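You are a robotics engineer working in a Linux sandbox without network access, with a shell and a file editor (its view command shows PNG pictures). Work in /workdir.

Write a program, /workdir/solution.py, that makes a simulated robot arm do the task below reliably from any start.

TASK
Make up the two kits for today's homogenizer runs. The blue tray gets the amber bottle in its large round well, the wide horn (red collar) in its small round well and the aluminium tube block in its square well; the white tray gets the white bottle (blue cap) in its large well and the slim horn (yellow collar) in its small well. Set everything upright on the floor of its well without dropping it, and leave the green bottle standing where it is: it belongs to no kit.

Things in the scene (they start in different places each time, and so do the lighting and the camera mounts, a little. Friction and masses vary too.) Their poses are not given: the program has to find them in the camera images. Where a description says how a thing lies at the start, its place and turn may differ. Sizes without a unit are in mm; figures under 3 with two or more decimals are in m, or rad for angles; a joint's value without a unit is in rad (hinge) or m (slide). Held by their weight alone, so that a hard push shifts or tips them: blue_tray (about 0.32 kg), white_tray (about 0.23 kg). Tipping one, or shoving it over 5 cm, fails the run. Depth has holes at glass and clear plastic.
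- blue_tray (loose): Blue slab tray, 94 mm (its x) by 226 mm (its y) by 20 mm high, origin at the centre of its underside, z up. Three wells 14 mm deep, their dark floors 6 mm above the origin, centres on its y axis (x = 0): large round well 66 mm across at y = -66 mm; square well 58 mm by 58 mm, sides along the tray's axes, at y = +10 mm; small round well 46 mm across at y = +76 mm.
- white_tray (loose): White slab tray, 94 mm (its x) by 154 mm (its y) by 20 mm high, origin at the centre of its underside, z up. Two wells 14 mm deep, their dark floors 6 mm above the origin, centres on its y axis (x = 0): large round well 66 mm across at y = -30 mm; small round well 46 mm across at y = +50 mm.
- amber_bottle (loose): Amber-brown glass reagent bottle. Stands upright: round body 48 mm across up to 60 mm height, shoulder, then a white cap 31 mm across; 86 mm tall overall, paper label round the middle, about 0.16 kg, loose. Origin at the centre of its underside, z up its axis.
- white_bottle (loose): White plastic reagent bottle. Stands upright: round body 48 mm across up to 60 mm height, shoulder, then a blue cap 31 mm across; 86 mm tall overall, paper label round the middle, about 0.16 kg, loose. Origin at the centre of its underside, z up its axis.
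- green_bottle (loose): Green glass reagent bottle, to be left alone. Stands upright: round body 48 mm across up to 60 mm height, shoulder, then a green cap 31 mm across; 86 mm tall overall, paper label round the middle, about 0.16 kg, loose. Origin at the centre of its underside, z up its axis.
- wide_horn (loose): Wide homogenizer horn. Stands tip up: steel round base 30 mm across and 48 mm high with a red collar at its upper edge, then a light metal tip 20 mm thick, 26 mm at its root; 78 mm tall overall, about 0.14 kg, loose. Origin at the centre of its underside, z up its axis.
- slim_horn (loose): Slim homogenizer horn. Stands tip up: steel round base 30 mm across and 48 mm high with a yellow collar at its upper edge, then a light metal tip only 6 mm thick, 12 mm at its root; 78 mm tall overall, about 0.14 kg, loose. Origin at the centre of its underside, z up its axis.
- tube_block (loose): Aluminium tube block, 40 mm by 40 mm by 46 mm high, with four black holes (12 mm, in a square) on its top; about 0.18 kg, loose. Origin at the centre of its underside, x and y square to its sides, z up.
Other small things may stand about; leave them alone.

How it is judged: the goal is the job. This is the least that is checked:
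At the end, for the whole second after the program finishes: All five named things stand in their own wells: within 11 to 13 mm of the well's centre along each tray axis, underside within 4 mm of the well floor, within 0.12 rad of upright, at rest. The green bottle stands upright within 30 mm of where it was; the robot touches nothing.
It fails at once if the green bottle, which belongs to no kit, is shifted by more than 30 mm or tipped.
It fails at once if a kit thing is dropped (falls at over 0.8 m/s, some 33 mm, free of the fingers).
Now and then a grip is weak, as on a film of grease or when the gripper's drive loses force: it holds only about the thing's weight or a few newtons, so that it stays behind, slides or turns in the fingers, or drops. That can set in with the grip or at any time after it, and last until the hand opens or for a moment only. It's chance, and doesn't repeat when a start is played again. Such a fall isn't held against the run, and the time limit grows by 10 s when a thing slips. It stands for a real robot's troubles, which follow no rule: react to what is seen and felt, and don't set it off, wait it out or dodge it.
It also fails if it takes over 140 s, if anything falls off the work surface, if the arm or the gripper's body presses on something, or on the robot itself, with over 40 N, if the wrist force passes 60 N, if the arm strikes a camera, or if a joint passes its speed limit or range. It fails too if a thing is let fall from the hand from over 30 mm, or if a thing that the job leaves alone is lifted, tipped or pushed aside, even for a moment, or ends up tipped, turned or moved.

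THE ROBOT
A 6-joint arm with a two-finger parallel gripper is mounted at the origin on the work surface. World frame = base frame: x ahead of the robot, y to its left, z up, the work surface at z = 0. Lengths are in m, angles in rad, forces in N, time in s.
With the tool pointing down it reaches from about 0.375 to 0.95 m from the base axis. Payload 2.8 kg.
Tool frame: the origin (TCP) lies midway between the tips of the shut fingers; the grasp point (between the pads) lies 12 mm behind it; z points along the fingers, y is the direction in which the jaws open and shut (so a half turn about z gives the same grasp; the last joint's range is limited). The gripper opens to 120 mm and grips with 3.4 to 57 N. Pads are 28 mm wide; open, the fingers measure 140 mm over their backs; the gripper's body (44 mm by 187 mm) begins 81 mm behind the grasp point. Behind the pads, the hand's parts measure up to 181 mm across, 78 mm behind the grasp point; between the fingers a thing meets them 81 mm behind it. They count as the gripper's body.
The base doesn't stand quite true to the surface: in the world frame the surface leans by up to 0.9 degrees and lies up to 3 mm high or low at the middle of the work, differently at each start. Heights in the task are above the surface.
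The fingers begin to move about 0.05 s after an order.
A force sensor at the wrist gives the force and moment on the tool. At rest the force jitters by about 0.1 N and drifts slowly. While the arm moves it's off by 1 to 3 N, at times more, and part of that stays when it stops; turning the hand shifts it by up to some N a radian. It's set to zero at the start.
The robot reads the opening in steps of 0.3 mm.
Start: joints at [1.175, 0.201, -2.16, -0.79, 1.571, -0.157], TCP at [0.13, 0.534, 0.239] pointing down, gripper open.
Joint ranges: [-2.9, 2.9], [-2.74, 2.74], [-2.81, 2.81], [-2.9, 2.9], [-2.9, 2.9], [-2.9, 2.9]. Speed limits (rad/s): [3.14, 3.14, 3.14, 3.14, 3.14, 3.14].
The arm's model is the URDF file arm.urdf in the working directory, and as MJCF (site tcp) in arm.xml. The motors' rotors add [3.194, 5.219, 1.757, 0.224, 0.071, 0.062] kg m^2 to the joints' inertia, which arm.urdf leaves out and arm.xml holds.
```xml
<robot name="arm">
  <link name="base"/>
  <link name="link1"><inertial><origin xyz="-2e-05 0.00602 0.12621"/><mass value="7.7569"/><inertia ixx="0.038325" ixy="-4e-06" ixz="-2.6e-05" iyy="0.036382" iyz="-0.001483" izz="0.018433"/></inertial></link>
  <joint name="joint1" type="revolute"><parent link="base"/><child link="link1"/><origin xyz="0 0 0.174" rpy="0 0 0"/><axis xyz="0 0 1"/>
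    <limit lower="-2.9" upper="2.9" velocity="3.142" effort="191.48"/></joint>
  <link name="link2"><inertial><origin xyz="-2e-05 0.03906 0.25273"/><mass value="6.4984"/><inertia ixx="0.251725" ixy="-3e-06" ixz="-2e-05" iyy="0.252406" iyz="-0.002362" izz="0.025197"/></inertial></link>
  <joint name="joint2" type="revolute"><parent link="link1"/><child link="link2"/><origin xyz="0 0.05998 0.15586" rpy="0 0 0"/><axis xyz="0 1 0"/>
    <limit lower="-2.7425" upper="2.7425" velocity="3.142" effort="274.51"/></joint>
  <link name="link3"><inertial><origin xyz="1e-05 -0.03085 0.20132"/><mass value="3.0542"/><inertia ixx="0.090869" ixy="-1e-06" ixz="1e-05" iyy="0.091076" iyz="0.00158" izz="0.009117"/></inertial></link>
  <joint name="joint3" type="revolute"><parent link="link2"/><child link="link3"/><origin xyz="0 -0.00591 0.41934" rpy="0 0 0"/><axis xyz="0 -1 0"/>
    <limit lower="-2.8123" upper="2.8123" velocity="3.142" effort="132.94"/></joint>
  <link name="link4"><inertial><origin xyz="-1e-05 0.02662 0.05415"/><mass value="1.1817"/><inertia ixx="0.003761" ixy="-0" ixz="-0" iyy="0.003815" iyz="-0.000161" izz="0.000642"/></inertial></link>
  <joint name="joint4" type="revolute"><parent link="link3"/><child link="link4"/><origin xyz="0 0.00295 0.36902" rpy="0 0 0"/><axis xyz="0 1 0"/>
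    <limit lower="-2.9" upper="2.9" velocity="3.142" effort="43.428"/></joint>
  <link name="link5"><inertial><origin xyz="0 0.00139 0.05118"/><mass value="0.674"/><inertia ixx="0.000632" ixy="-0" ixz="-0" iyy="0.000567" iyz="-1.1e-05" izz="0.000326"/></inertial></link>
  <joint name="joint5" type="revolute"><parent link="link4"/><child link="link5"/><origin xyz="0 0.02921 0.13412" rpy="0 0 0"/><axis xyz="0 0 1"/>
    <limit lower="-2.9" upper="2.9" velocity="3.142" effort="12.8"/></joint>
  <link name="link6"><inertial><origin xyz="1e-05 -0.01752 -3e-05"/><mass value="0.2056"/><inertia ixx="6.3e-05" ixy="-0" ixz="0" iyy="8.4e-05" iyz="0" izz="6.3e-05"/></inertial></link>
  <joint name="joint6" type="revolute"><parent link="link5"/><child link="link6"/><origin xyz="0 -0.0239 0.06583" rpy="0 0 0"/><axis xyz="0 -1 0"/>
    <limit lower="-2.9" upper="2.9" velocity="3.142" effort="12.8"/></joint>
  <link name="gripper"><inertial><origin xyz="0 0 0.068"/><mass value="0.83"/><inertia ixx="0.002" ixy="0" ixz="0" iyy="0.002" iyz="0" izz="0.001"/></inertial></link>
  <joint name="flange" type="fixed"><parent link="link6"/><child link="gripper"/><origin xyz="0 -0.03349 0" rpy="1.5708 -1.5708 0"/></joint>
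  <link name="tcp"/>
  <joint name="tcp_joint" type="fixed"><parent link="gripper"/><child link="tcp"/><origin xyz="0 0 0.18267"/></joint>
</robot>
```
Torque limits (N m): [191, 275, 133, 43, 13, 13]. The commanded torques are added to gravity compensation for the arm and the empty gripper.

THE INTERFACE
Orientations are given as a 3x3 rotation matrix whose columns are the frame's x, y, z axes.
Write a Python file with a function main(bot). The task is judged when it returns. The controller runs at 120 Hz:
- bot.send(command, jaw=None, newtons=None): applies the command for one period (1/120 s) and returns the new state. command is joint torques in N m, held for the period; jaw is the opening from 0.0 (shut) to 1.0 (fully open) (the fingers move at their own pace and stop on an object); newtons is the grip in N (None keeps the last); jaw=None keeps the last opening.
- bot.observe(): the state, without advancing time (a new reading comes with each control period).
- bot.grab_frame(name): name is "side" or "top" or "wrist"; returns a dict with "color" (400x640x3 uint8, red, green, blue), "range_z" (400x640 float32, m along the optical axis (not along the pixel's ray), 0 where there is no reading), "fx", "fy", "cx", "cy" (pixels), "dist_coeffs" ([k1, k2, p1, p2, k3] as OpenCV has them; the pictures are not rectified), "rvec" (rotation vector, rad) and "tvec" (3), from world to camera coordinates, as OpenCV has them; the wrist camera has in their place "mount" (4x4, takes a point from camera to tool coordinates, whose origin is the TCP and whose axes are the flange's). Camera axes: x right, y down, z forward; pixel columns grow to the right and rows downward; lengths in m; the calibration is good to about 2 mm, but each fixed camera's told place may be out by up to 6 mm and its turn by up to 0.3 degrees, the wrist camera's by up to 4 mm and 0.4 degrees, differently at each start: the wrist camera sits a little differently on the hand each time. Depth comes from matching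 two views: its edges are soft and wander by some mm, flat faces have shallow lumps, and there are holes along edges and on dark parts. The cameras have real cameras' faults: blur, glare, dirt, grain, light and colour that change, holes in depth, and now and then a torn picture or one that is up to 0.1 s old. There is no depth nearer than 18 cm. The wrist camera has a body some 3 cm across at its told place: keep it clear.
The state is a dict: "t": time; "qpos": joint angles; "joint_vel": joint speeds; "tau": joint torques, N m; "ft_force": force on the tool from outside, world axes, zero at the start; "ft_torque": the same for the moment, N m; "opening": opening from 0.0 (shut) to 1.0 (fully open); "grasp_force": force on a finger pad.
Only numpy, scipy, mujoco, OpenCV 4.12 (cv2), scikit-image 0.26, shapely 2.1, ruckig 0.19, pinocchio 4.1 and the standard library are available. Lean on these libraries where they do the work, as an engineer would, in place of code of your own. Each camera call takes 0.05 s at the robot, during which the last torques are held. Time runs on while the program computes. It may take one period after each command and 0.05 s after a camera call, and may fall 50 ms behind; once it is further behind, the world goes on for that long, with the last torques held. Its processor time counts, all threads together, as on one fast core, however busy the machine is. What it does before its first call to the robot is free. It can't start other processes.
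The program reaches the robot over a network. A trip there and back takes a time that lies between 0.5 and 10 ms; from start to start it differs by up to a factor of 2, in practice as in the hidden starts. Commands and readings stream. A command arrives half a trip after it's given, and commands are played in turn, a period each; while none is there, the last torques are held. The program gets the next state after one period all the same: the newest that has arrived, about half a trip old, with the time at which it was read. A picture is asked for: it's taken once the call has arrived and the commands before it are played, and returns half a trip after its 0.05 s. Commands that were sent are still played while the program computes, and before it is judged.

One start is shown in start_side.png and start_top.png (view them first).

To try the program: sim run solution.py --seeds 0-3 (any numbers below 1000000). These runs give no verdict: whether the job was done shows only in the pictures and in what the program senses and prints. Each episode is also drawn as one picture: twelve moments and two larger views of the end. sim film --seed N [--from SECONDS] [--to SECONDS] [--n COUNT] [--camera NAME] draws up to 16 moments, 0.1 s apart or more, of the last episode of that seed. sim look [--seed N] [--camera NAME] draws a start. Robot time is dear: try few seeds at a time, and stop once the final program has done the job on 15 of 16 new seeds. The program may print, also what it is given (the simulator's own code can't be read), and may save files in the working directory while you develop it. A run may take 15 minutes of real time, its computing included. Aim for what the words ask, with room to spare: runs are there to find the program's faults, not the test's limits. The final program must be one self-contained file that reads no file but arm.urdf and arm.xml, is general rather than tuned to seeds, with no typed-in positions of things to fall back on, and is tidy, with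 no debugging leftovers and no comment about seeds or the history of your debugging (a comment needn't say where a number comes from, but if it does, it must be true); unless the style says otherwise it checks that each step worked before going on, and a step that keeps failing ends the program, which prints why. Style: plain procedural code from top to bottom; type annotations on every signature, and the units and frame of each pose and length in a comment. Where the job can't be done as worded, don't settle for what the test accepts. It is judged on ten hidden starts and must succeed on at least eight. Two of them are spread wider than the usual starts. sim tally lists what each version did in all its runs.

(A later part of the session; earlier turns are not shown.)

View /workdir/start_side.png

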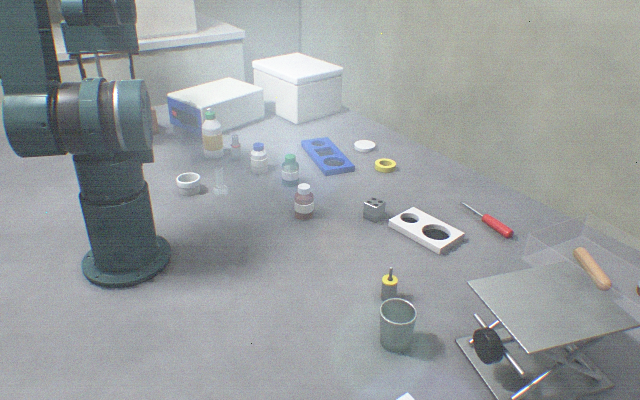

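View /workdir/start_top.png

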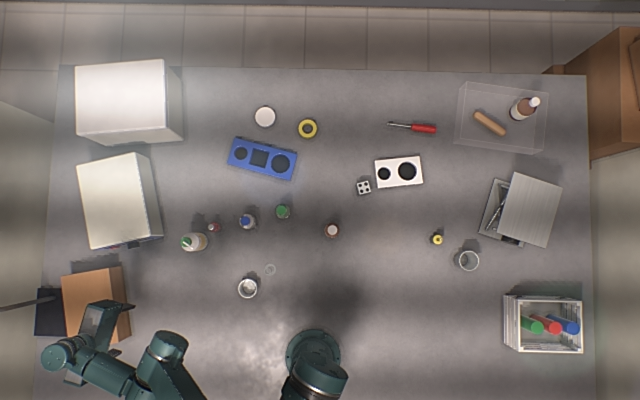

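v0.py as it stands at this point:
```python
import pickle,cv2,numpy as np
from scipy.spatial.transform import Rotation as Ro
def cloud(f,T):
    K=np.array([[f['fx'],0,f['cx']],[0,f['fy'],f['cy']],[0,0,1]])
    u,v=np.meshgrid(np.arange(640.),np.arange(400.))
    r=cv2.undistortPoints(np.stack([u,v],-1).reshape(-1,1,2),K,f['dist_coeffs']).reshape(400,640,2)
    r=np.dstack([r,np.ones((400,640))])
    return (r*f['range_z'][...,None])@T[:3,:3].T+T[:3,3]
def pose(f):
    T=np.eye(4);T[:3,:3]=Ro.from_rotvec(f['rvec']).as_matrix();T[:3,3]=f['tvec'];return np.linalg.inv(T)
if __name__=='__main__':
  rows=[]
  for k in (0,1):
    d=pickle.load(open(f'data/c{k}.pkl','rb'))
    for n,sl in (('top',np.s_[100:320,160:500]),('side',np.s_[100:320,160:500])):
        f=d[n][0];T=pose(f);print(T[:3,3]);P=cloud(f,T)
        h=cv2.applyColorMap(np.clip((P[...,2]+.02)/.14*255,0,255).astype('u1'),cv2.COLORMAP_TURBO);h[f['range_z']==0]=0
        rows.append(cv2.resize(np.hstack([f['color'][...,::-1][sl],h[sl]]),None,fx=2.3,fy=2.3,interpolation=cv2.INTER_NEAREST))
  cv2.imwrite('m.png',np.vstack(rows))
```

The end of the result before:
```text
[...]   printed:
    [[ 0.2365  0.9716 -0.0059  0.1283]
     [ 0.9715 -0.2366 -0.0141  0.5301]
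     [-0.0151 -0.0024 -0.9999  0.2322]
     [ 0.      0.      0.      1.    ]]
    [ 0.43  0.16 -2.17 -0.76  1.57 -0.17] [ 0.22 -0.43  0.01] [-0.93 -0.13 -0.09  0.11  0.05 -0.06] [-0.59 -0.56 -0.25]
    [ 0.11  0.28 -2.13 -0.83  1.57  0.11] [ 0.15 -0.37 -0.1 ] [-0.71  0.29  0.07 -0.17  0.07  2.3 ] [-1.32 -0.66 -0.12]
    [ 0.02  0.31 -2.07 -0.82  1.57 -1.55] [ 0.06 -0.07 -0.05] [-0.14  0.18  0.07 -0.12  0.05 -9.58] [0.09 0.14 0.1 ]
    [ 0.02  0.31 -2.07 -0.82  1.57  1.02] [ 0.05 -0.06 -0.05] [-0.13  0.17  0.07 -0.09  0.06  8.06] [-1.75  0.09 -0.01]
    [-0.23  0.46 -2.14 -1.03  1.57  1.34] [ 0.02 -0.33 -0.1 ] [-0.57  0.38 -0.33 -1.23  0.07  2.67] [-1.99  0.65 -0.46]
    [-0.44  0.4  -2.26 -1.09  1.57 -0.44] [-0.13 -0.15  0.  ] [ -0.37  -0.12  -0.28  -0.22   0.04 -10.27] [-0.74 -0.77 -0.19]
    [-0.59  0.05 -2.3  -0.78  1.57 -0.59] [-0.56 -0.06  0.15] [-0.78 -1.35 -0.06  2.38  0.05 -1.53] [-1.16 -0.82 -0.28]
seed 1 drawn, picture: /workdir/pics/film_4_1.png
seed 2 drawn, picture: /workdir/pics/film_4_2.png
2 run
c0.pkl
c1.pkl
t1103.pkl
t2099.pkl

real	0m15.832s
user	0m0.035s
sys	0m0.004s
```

```bash
cd /workdir; cat > v1.py <<'E'
from v0 import *
import sys
d=pickle.load(open('data/t2099.pkl','rb'));rows=[]
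for f in d['w'][1:7]:
    f['dist_coeffs']=np.zeros(5)
    P=cloud(f,f['T']@f['mount'])
    h=cv2.applyColorMap(np.clip((P[...,2]+.02)/.14*255,0,255).astype('u1'),cv2.COLORMAP_TURBO);h[f['range_z']==0]=0
    rows.append(np.hstack([f['color'][...,::-1],h])[:330])
cv2.imwrite('m.png',np.vstack(rows))
L=d['log'];np.set_printoptions(precision=2,suppress=True,linewidth=170)
t=L[:,0];q,v,a,qm,vm,tau,tm=[L[:,1+6*i:7+6*i] for i in range(7)];ff=L[:,-6:]
print(np.unique(np.diff(t).round(4),return_counts=True))
print('maxerr',np.abs(q-v/120-qm).max(0)*1e3)
for j in range(6):
    k=np.abs(v[:,j])>.03
    A=np.c_[np.sign(v[k,j]),v[k,j],a[k,j],np.ones(k.sum())]
    if k.sum()>10:
        x=np.linalg.lstsq(A,(tau-ff)[k,j],rcond=None)[0];print(j,x,np.std(A@x-(tau-ff)[k,j]))
for i in range(0,520,12):print(t[i],(q-v/120-qm)[i]*1e3,(tau-ff)[i],L[i,43:46])
try:
    import matplotlib;print('mpl')
except Exception as e:print(e)
k=np.where(np.abs(np.diff(L[:,49]))>.004)[0];print(np.c_[t[k],L[k,49]][::6].T)
E
python v1.py
```

View /workdir/m.png

View /workdir/pics/film_4_1.png

```text
(array([0.01, 0.01, 0.06, 0.06, 0.07, 0.07]), array([1044,  523,    3,    1,    1,    1]))
maxerr [ 6.24 12.38 16.7  37.54  0.57 34.45]
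0 [ 5.06  5.15  0.02 -5.06] 0.41092767386897844
1 [16.75 11.78 -0.25 -0.01] 3.042833904632188
2 [ 5.93 26.12 -4.07  0.32] 2.2590352985480413
3 [ 1.31  5.6  -0.73 -0.48] 1.4431530955701213
5 [ 0.63  0.53 -0.01  0.01] 0.2417803647916729
0.2667 [ 0.  0.  0. -0.  0.  0.] [-0.05  0.09  0.03  0.01  0.    0.  ] [ 0.    0.04 -0.36]
0.3667 [-1.14 -0.09  0.02 -0.   -0.   -0.03] [-5.87 -0.35  0.16 -0.02 -0.09 -0.  ] [ 0.01 -0.   -0.38]
0.4667 [-5.84 -0.45  0.02  0.27 -0.52 -0.15] [-13.06  -2.26   0.44  -0.02  -0.22  -0.01] [-1.13  0.68  0.08]
0.5667 [-5.82 -1.62 -0.09  0.96 -0.4  -0.52] [-11.86  -7.13   0.42   0.05  -0.21  -0.03] [0.05 1.5  1.24]
0.6667 [-4.23 -3.57 -0.31  2.09 -0.36 -1.12] [-11.82 -15.31   0.55   0.14  -0.22  -0.07] [-1.81  0.39 -1.95]
0.7667 [-2.92 -5.79 -0.43  3.5  -0.36 -1.98] [-12.41 -20.57   0.39   0.43  -0.23  -0.13] [-0.64  1.42 -1.84]
0.8667 [-2.09 -4.52 -0.99  5.8  -0.32 -3.1 ] [-13.2  -17.64  -0.96   1.23  -0.25  -0.22] [-1.48  0.7  -1.74]
0.9667 [-1.53 -2.93 -1.28  8.15 -0.26 -4.39] [-13.63 -17.66  -2.21   2.09  -0.26  -0.32] [ 0.71  0.65 -1.04]
1.0667 [-1.2  -1.84 -1.75 10.88 -0.14 -5.83] [-14.02 -17.37  -3.81   3.16  -0.26  -0.45] [-3.47 -0.35  0.18]
1.1667 [-0.88 -1.24 -2.35 11.07 -0.06 -7.37] [-14.12 -17.36  -5.05   3.22  -0.26  -0.61] [-3.37 -1.6  -3.04]
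1.2667 [-0.58 -0.81 -2.56  5.81  0.05 -8.89] [-13.96 -17.91  -5.85   2.96  -0.26  -0.78] [-0.08  1.16  0.06]
1.3667 [ -0.28  -0.39  -2.98   2.35   0.15 -10.27] [-13.8  -17.43  -7.14   3.    -0.25  -0.92] [0.86 0.67 1.65]
1.4667 [ 0.02 -0.26 -3.36  0.28  0.23 -5.78] [-13.45 -17.54  -8.42   2.98  -0.23  -0.79] [-0.31  0.93 -2.13]
1.5667 [ 0.35 -0.2  -3.66 -0.82  0.29 -2.6 ] [-12.59 -17.48  -9.84   2.99  -0.21  -0.78] [-1.7   0.19 -0.91]
1.6667 [ 0.63 -0.01 -2.3  -0.56  0.33 -1.13] [-12.07 -17.24  -8.11   2.99  -0.2   -0.78] [-3.5   0.84 -0.42]
1.7667 [ 0.87  0.05 -0.66 -0.27  0.32 -0.44] [-11.35 -17.37  -7.91   2.97  -0.18  -0.78] [-2.85 -0.41 -0.01]
1.8667 [ 1.03  0.12 -0.08 -0.08  0.28 -0.16] [-10.6  -17.27  -8.03   2.96  -0.17  -0.78] [-1.99 -0.69  1.98]
1.9667 [ 1.08  0.11  0.1  -0.09  0.16 -0.01] [-10.01 -17.33  -8.13   2.97  -0.16  -0.78] [-1.82 -0.1   0.08]
2.0667 [ 0.94  0.12  0.09 -0.07 -0.01  0.02] [ -9.84 -16.9   -8.08   2.98  -0.17  -0.78] [-2.   -0.26 -0.13]
2.1667 [ 0.93  0.13  0.09 -0.1  -0.02  0.03] [ -9.36 -17.01  -8.11   2.97  -0.16  -0.78] [-1.88 -0.31 -0.23]
2.2667 [ 0.91  0.14  0.12 -0.09 -0.03  0.05] [ -8.85 -16.95  -8.09   2.97  -0.16  -0.77] [-1.89 -0.4  -0.15]
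2.3667 [ 0.92  0.14  0.1  -0.09 -0.02  0.03] [ -8.44 -16.94  -8.04   2.97  -0.15  -0.78] [-1.87 -0.4  -0.24]
2.4667 [ 0.94  0.13  0.12 -0.08 -0.04  0.02] [ -7.82 -16.73  -8.02   2.97  -0.14  -0.78] [-1.95 -0.42 -0.2 ]
2.6167 [ 0.11  0.5   0.26 -0.32 -0.17  0.88] [-10.47 -13.13  -7.64   2.89  -0.18  -0.67] [-2.03  0.05  0.07]
2.7167 [-0.79  3.52  1.44 -2.14 -0.37  8.02] [-11.01   2.22  -6.     2.55  -0.2   -0.13] [-2.12 -0.62  0.24]
2.8167 [-0.58 10.47  4.11 -6.46 -0.34 25.55] [-11.43  23.45  -2.15   1.59  -0.2    0.97] [-3.32 -0.47  1.84]
2.9167 [ -0.29  11.9    8.63 -13.94  -0.31  31.94] [-11.92  21.23   6.78  -1.04  -0.21   1.04] [-3.73 -0.94 -0.13]
3.0167 [ -0.21   8.86  12.39 -24.15  -0.24  23.07] [-12.5   18.56  10.94  -3.91  -0.21   1.  ] [-3.08 -0.67 -1.88]
3.1167 [ -0.29   5.82   8.56 -22.83  -0.09  14.  ] [-12.71  19.07   8.47  -3.3   -0.21   0.99] [-1.43 -1.28  0.27]
3.2167 [ -0.29   3.16   4.56 -14.36   0.05   7.67] [-12.59  18.82   7.94  -3.05  -0.21   0.97] [-1.43  0.2  -1.85]
3.3167 [-0.08  1.42  2.19 -7.88  0.21  3.59] [-12.19  18.41   8.02  -3.03  -0.19   0.94] [-3.31 -0.49 -1.54]
3.4167 [ 0.16  0.49  0.96 -3.91  0.29  0.89] [-11.75  18.41   8.06  -3.01  -0.17   0.9 ] [-1.29 -0.42  1.09]
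3.5167 [ 0.46 -0.01  0.35 -1.71  0.35 -0.94] [-10.94  17.57   8.18  -3.02  -0.15   0.84] [-5.47 -0.67 -0.16]
3.6167 [ 0.64 -0.2   0.06 -0.54  0.26 -2.  ] [-10.25  17.61   8.1   -2.98  -0.14   0.8 ] [-2.91 -0.54 -1.27]
3.7167 [ 0.74 -0.26 -0.06  0.02  0.07 -2.34] [-9.71 17.07  8.09 -2.97 -0.14  0.77] [-3.48  0.12 -0.52]
3.8167 [ 0.74 -0.28 -0.09  0.19  0.01 -2.32] [-9.76 17.21  8.12 -2.97 -0.14  0.73] [-3.42  0.32 -0.64]
3.9167 [ 0.72 -0.28 -0.06  0.18 -0.01 -2.31] [-9.4  16.81  8.15 -2.98 -0.14  0.7 ] [-3.68  0.48 -0.59]
4.0167 [ 0.72 -0.26 -0.07  0.17 -0.01 -2.3 ] [-8.99 16.75  8.09 -2.96 -0.14  0.66] [-3.63  0.38 -0.56]
4.1167 [ 0.72 -0.28 -0.06  0.17 -0.01 -2.31] [-8.52 16.33  8.09 -2.96 -0.13  0.63] [-3.62  0.42 -0.51]
4.275 [ 0.63 -0.27 -0.02  0.17 -0.01 -3.6 ] [-8.68 16.27  8.23 -2.96 -0.13  0.4 ] [-3.63  0.41 -0.62]
4.375 [ -0.31   0.1    0.53   0.36  -0.   -21.22] [-11.73  18.14   9.23  -2.93  -0.18  -0.96] [-3.53  0.4  -0.4 ]
4.475 [ -0.83   0.82   0.86   0.91  -0.05 -34.45] [-10.44  18.61   8.35  -2.7   -0.16  -1.21] [-3.6   0.3   0.11]
4.575 [ -0.53   0.09   0.12   1.8   -0.08 -29.13] [-10.28  17.01   8.18  -2.47  -0.16  -1.32] [-2.23 -0.14  0.91]
4.675 [ -0.36  -0.22   0.09   3.23  -0.07 -22.02] [-10.46  17.46   8.17  -2.07  -0.17  -1.47] [-2.22 -1.77 -0.98]
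No module named 'matplotlib'
[[ 6.23  6.28  6.33  6.38  6.43  8.71  8.76  8.81  8.86 10.4  10.45 10.5  10.55 12.37 12.42 12.47 12.52 12.57 12.62 12.67 12.72 12.77]
 [ 1.    0.93  0.84  0.72  0.64  0.59  0.52  0.42  0.34  0.27  0.19  0.08  0.03  0.03  0.12  0.22  0.34  0.46  0.58  0.69  0.81  0.92]]
```

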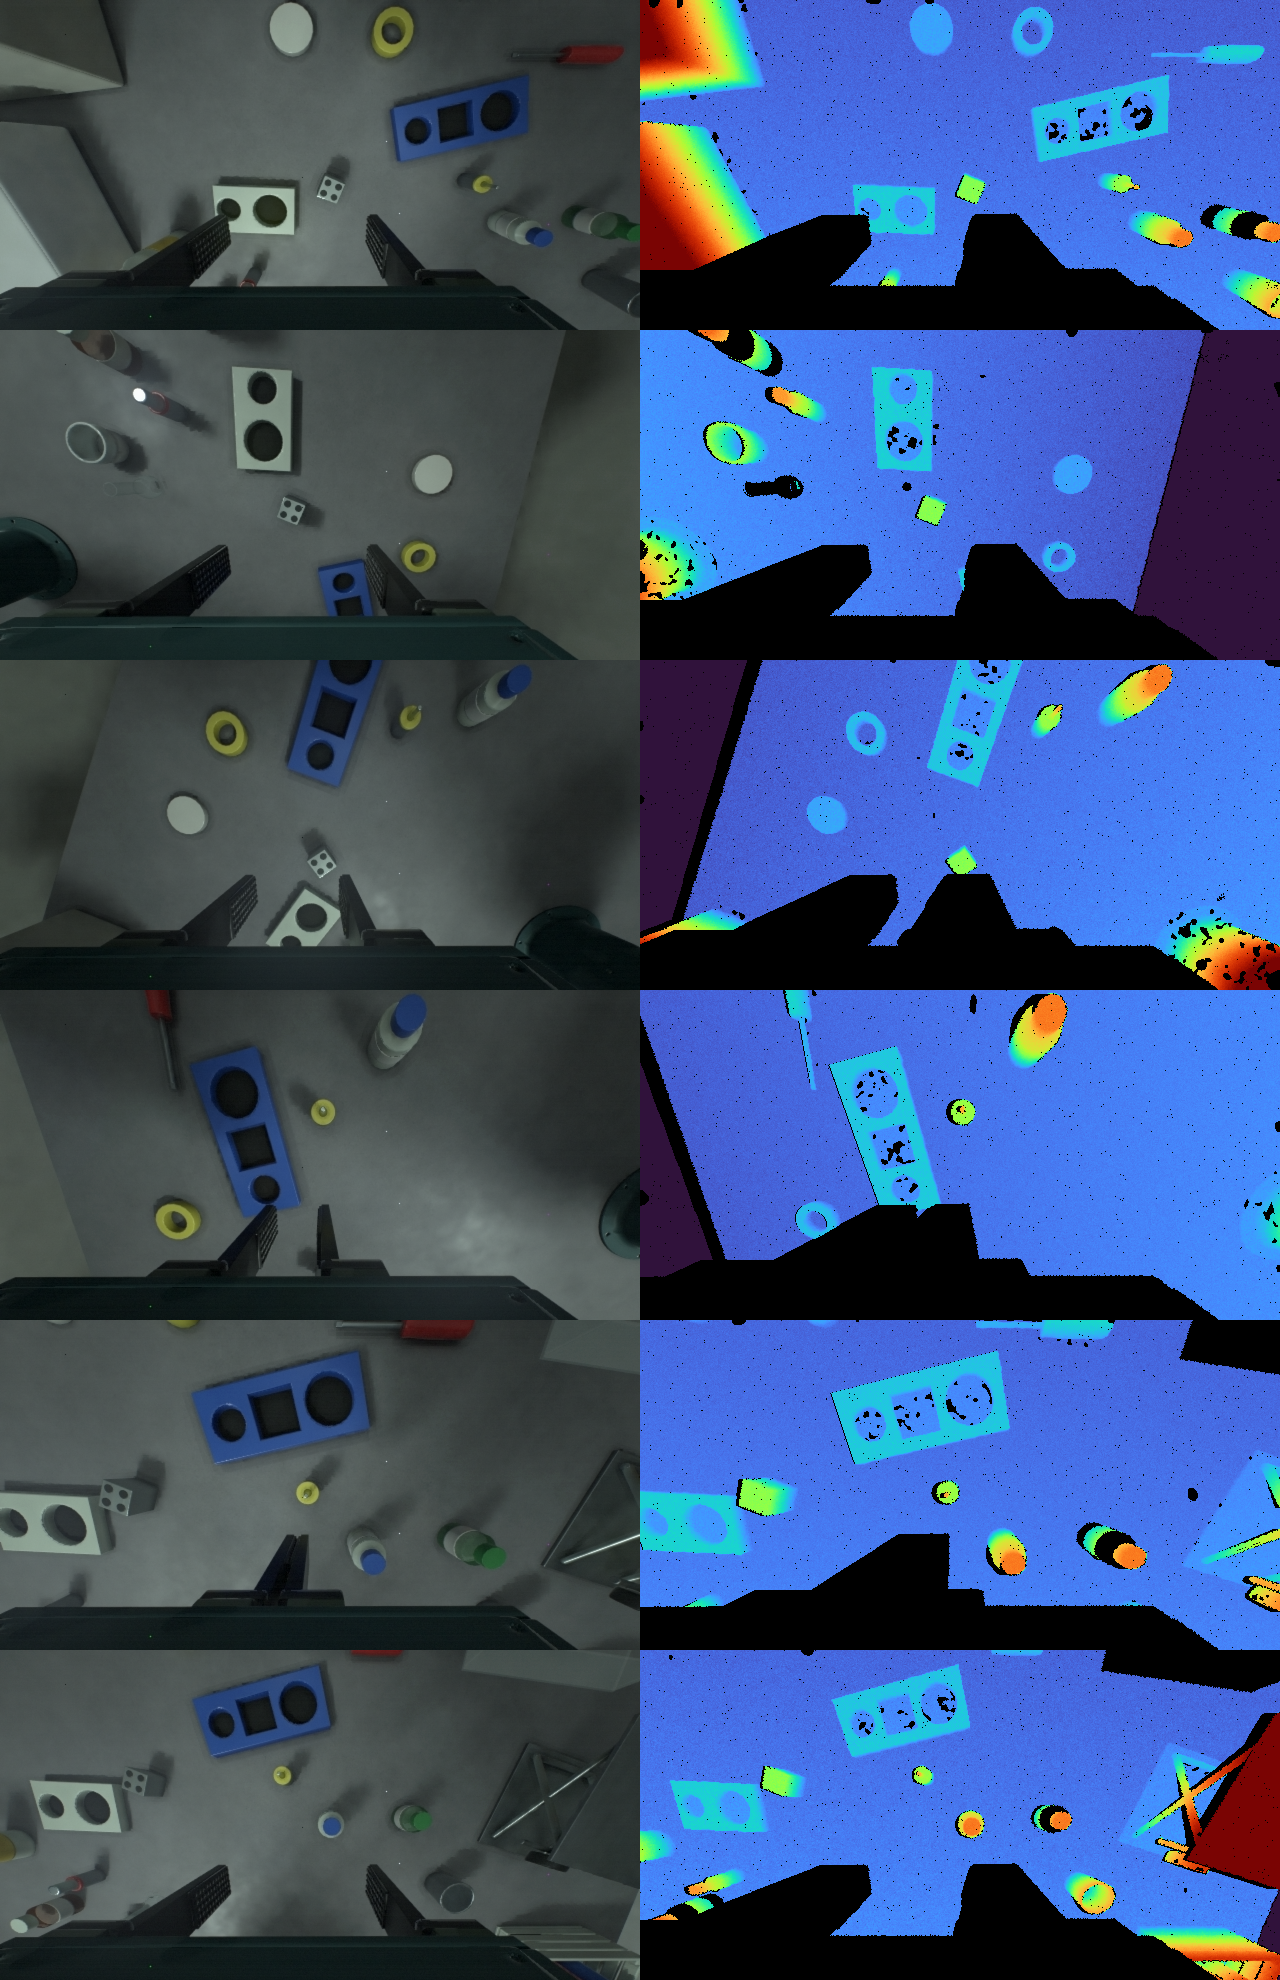

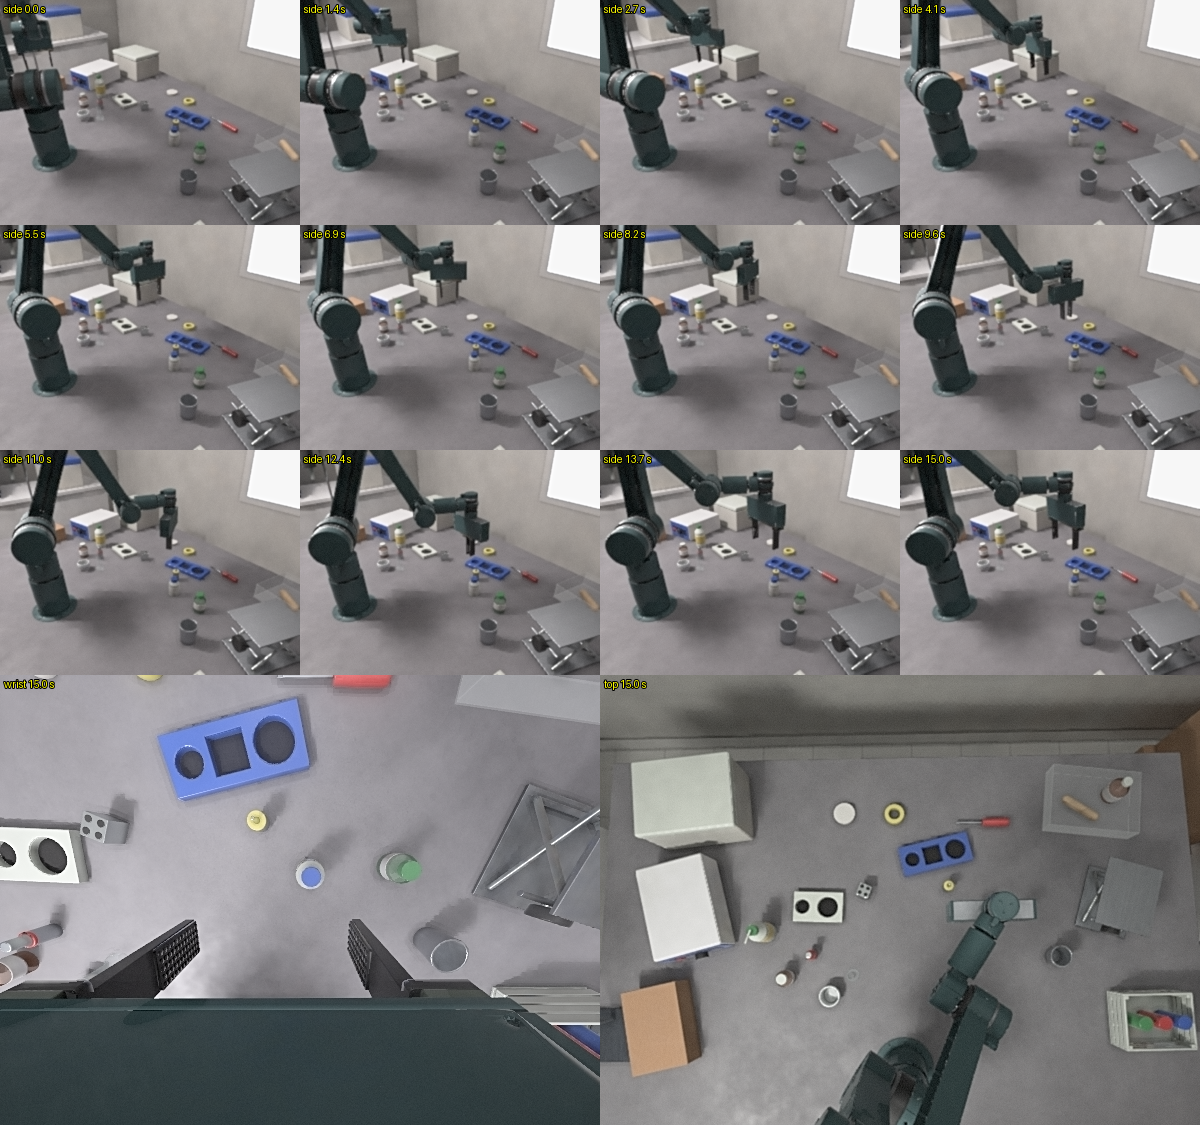

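```bash
cd /workdir; cat > v2.py <<'E'
from v0 import *
import sys
from scipy import ndimage as ni
from scipy.optimize import least_squares
np.set_printoptions(precision=1,suppress=True,linewidth=170)
def plane(P):
    c=np.array([0,0,np.median(P[:,2])]);A=np.c_[P[:,0]-.55,P[:,1],np.ones(len(P))]
    for t in(.02,.01,.005,.003,.003):
        k=np.abs(A@c-P[:,2])<t;c=np.linalg.lstsq(A[k],P[k,2],rcond=None)[0]
    return c,np.std((A@c-P[:,2])[k])
for fn in('t2099','t1103'):
  d=pickle.load(open(f'data/{fn}.pkl','rb'));obs=[];pl=[]
  for vi,f in enumerate(d['w']+d['top'][:1]+d['side'][:1]):
    T=f['T']@f['mount'] if 'mount' in f else pose(f)
    P=cloud(f,T);ok=(f['range_z']>0)&(P[...,0]>.2)&(P[...,0]<.9)&(np.abs(P[...,1])<.5)
    if 'mount' in f: ok&=np.linalg.norm(P[...,:2]-T[:2,3],axis=-1)<.35
    c,sd=plane(P[ok][::7]);print(vi,'plane',c*1e3,sd*1e3)
    h=P[...,2]-((P[...,0]-.55)*c[0]+P[...,1]*c[1]+c[2])
    if 'mount' in f: pl.append((f,(P[ok&(np.abs(h)<.003)][::300]-T[:3,3])@T[:3,:3]))
    L,n=ni.label(ok&(h>.03))
    for i in range(1,n+1):
        k=L==i
        if k.sum()<30:continue
        top=np.percentile(h[k],80);kk=k&(np.abs(h-top)<.004);p=P[kk].mean(0)
        if np.ptp(P[k][:,:2],axis=0).max()<.07 and top<.095:
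            print('   ',p*1e3,round(top*1e3,1),kk.sum(),f['color'][kk].mean(0),np.ptp(P[kk][:,:2],axis=0)*1e3)
E
python v2.py
```

```bash
cd /workdir; cat > v3.py <<'E'
from v0 import *
d=pickle.load(open('data/t2099.pkl','rb'));e=pickle.load(open('data/t1103.pkl','rb'))
g=lambda im:(np.clip(im[...,::-1]/255*1.8,0,1)**.8*255).astype('u1')
a=cv2.resize(g(d['w'][5]['color'])[130:290,240:560],None,fx=4,fy=4,interpolation=cv2.INTER_CUBIC)
b=cv2.resize(g(d['w'][2]['color'])[0:200,40:360],None,fx=4,fy=4,interpolation=cv2.INTER_CUBIC)
c=np.hstack([g(e['w'][0]['color'])[:300],g(e['w'][6]['color'])[:300]])
cv2.imwrite('m.png',np.vstack([a,b,c]))
E
python v3.py
```

View /workdir/m.png

```text
0 plane [-14.5   0.2  -1.2] 1.1454128849812553
    [544.4 116.8  44.9] 46.7 381 [ 95.5 109.5 104.1] [46.6 48.6]
    [350.3 279.2  78.8] 76.7 77 [138.  151.9 144.4] [20.9 17.1]
    [299.2 355.5  45.2] 43.1 34 [80.7 86.4 77.3] [14.7 40.1]
    [282.5 354.9  88.8] 86.7 169 [151.  170.4 155.7] [31.7 25.2]
    [242.5 233.1  45.1] 42.5 95 [110.7 123.8 118.8] [41.5 52. ]
1 plane [-13.5   1.1  -0.9] 1.0714414468819125
    [546.6 115.8  45.4] 47.0 465 [105.  120.1 113.7] [49.5 47.4]
    [ 557.2 -146.5   48. ] 50.8 199 [109.1 116.   56. ] [28.2 40.5]
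    [360.7 277.6  51.5] 49.8 57 [67.2 53.2 50.2] [11.3 24.6]
2 plane [-14.7  -1.6  -0.5] 1.0735181274890788
    [297.8 342.   46.5] 44.3 119 [62.5 69.2 65.8] [17.3 28.6]
    [349.7 274.7  79.8] 77.4 211 [180.1 186.6 188.2] [21.5 18.8]
    [252.7 214.6  45.6] 43.0 59 [69.6 81.3 79.6] [ 5.9 25.5]
    [544.  112.1  45.4] 46.7 481 [ 90.5 104.2  99.8] [47.9 48.2]
3 plane [-11.5   0.8  -0.7] 1.0654587867322418
    [ 475.5 -234.    85.5] 85.3 586 [22.5 41.  77.1] [31.5 32.3]
    [ 560.8 -147.2   47.9] 50.6 287 [ 97.9 104.   50.8] [28.3 33.1]
    [550.  113.9  45.5] 46.9 419 [107.2 122.8 118. ] [47.  42.5]
4 plane [-10.7  -0.1  -0.5] 0.90277740476117
    [ 475.7 -236.2   86.3] 86.0 944 [30.6 51.8 93. ] [30.9 31.5]
    [ 560.2 -150.    48.3] 49.9 371 [127.5 135.2  69.6] [29.4 27.6]
5 plane [-13.5   1.   -0.2] 0.9142672725649185
    [546.1 113.9  46. ] 46.6 879 [78.8 90.5 87.9] [48.7 52.9]
    [ 556.7 -149.2   48.3] 49.7 308 [143.8 152.2  77.5] [28.9 29.6]
    [ 488.7 -368.3   43. ] 43.2 114 [81.7 91.3 85.6] [39.7 29.9]
    [ 472.  -234.3   86.3] 85.7 411 [ 42.6  68.4 116.4] [30.  30.4]
6 plane [-13.3   1.1  -0.3] 1.1581538900577764
    [545.9 112.2  45.8] 46.7 472 [76.4 87.4 85.1] [47.6 41. ]
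    [ 555.4 -149.2   48.5] 50.5 190 [136.8 145.2  75.3] [28.4 28.9]
    [ 480.7 -365.1   43. ] 43.2 31 [ 92.8 104.9  97.3] [39.2 11.8]
    [ 470.8 -234.8   86.3] 86.1 232 [ 45.2  72.8 120.4] [27.5 25.6]
    [ 480.7 -384.4   86.1] 86.6 247 [42.7 89.7 53.6] [28.6 29.1]
    [ 331.4 -468.3   73.8] 70.8 234 [54.5 63.5 63.2] [66. 57.]
7 plane [-13.4   3.7  -7. ] 1.673957771094183
    [ 553.7 -141.9   42.7] 51.3 15 [208.5 203.2 109.5] [16.7 13.6]
    [540.8 124.2  39.9] 47.0 62 [168.7 175.3 181.1] [41.1 43.9]
    [ 477.  -378.2   78.7] 87.0 44 [ 90.7 159.2 106.4] [26.  22.5]
    [ 470.2 -228.1   77.6] 84.4 41 [ 91.5 115.8 195.4] [23.3 26. ]
    [ 327.4 -472.4   55.3] 60.9 54 [112.9 117.9 128.1] [58.9 60.6]
    [345.5 286.3  71. ] 74.4 13 [205.  197.7 202.4] [13.  14.2]
    [281.3 361.4  86.5] 89.2 35 [251.1 251.  251.6] [25.5 23.8]
8 plane [-15.   -1.4  -6.5] 1.491362137414051
    [279.5 332.6  38. ] 41.6 31 [165.5 173.1 175.8] [36.2 26.9]
    [545.2 102.   38.4] 45.5 64 [132.  139.5 135.4] [40.2 39.6]
    [ 467.3 -403.3   36.5] 41.7 68 [133.1 136.4 130.7] [34.2 37.4]
0 plane [4.8 9.  0. ] 1.1461359530918094
    [522.5 282.9  88. ] 85.7 255 [ 62.7  83.4 118.2] [28.9 27.9]
    [384.3 350.6  45.3] 43.6 31 [89.2 94.6 77.9] [16.7 37. ]
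    [365.5 354.3  88. ] 86.4 221 [ 64.4 114.8  65.3] [29.2 29.5]
    [511.9  53.4  49.3] 50.4 148 [140.9 129.9  65.7] [27.6 36.2]
    [242.8 228.8  42.8] 42.8 96 [150.5 159.  136. ] [45.5 55.8]
1 plane [ 3.3  7.7 -0.2] 1.078826183936175
    [525.3 281.6  87.2] 85.1 242 [ 75.4  94.5 126.8] [26.7 30.6]
    [514.   53.7  49. ] 50.1 164 [144.6 133.3  69.5] [26.3 29.6]
    [440.2 -33.4  44.4] 45.7 22 [116.2 122.1 108.8] [13.1 11.6]
    [374.3 336.5  44.8] 43.3 41 [86.6 91.8 77. ] [34.  17.5]
    [377.  351.2  79.1] 78.0 23 [43.4 60.3 45.4] [ 5.1 14.1]
2 plane [ 5.  11.2 -0.8] 1.061948244164841
    [368.9 341.3  87.1] 85.2 99 [42.  70.  44.4] [21.6  7.7]
    [382.8 343.1  45.2] 43.4 152 [71.2 76.1 64.5] [34.8 38.8]
    [526.1 281.   87.9] 85.8 479 [ 82.9  97.7 122.2] [29.9 30.7]
    [255.6 213.8  42.1] 42.5 127 [115.7 123.4 104.9] [10.7 38.2]
    [515.8  53.1  48.6] 50.2 168 [149.1 137.8  72.3] [29.3 29.1]
    [432.8 -28.4  44. ] 46.3 178 [118.  123.7 107. ] [36.4 42.2]
3 plane [ 0.8  7.9 -0.4] 1.0608723408485796
    [ 509.1 -259.8   45.2] 47.9 93 [50.3 33.1 30.8] [22.6 12.6]
    [423.1 -20.5  45.2] 46.7 478 [105.  110.5  95.8] [45.6 42.1]
    [514.   54.   48.7] 49.9 171 [146.  134.5  70.3] [29.1 27.2]
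4 plane [-0.3  9.4 -0.7] 0.9027543139352918
    [ 514.7 -264.5   58.6] 61.6 85 [56.8 52.2 47.3] [19.4  8.8]
    [424.1 -21.5  44.8] 46.4 698 [ 96.8 103.1  95. ] [45.7 44.9]
    [514.   51.8  48.5] 49.5 217 [145.6 139.4 102.4] [27.9 26. ]
5 plane [ 3.5  7.7 -1.1] 0.9039815918188989
    [513.   49.4  48.1] 50.5 320 [132.2 126.4  86.5] [30.1 39.9]
    [ 512.4 -274.2   74.2] 77.6 172 [117.9 125.3 114.1] [18.8 18.4]
    [ 492.6 -333.7   38.6] 42.9 92 [93.7 99.  89.2] [40.8 24.6]
    [438.   -6.1  43.2] 45.3 20 [124.5 131.9 121.7] [4.7 9.4]
    [ 400.4 -452.4   62.2] 67.3 124 [49.4 52.8 54. ] [24.8 27.5]
6 plane [ 3.2  7.9 -1. ] 1.1458726852153356
    [512.3  48.7  48.3] 50.6 190 [151.7 148.2 112.2] [28.4 29.8]
    [ 511.8 -275.3   74.2] 77.8 98 [134.3 137.8 123.9] [16.5 18.9]
    [ 487.7 -330.5   38. ] 42.2 21 [135.  137.  117.8] [31.9 14.1]
    [ 483.1 -350.3   81.9] 86.7 239 [163.6 168.1 142. ] [28.6 29.6]
    [422.7 -24.9  44.2] 46.6 387 [134.1 142.1 130.7] [43.1 45.8]
7 plane [ 5.4 12.1  3. ] 1.6601742449132029
    [530.6 283.3  89.1] 82.8 35 [ 81.9  96.5 160.3] [26.7 23.1]
    [520.7  56.4  53.4] 51.1 14 [189.4 157.7  72.1] [19.8 13.6]
    [ 516.9 -273.8   72.8] 72.4 9 [165.1 152.1 147.1] [13.3 10.9]
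    [ 490.6 -345.4   85.5] 88.1 42 [222.4 211.3 202. ] [26.6 26.4]
    [431.2 -22.6  50.9] 49.7 63 [121.4 115.8 113.5] [33.3 30.1]
    [ 387.8 -473.7   58.3] 61.9 45 [89.4 85.6 85. ] [59.2 61.6]
    [372.5 353.   91. ] 85.4 31 [ 86.1 143.1  89.2] [25.5 20.1]
    [219.2 236.7  39. ] 35.6 22 [177.  174.2 166.3] [45.1 37.8]
8 plane [ 7.2 12.2 -0.4] 1.4872762813556208
    [364.1 344.   45.8] 43.7 29 [132.7 134.5 136.2] [42.6 20.5]
    [514.6  59.   46.8] 47.1 34 [193.2 178.6 127.7] [22.4 29. ]
    [427.  -20.   43.1] 45.1 107 [213.4 209.5 216.4] [39.2 42.6]
    [ 485.9 -346.5   80.4] 86.3 84 [214.  211.2 211.5] [30.3 24.8]
    [ 478.6 -358.    36. ] 41.6 51 [132.4 130.2 127.5] [30.  33.4]
```

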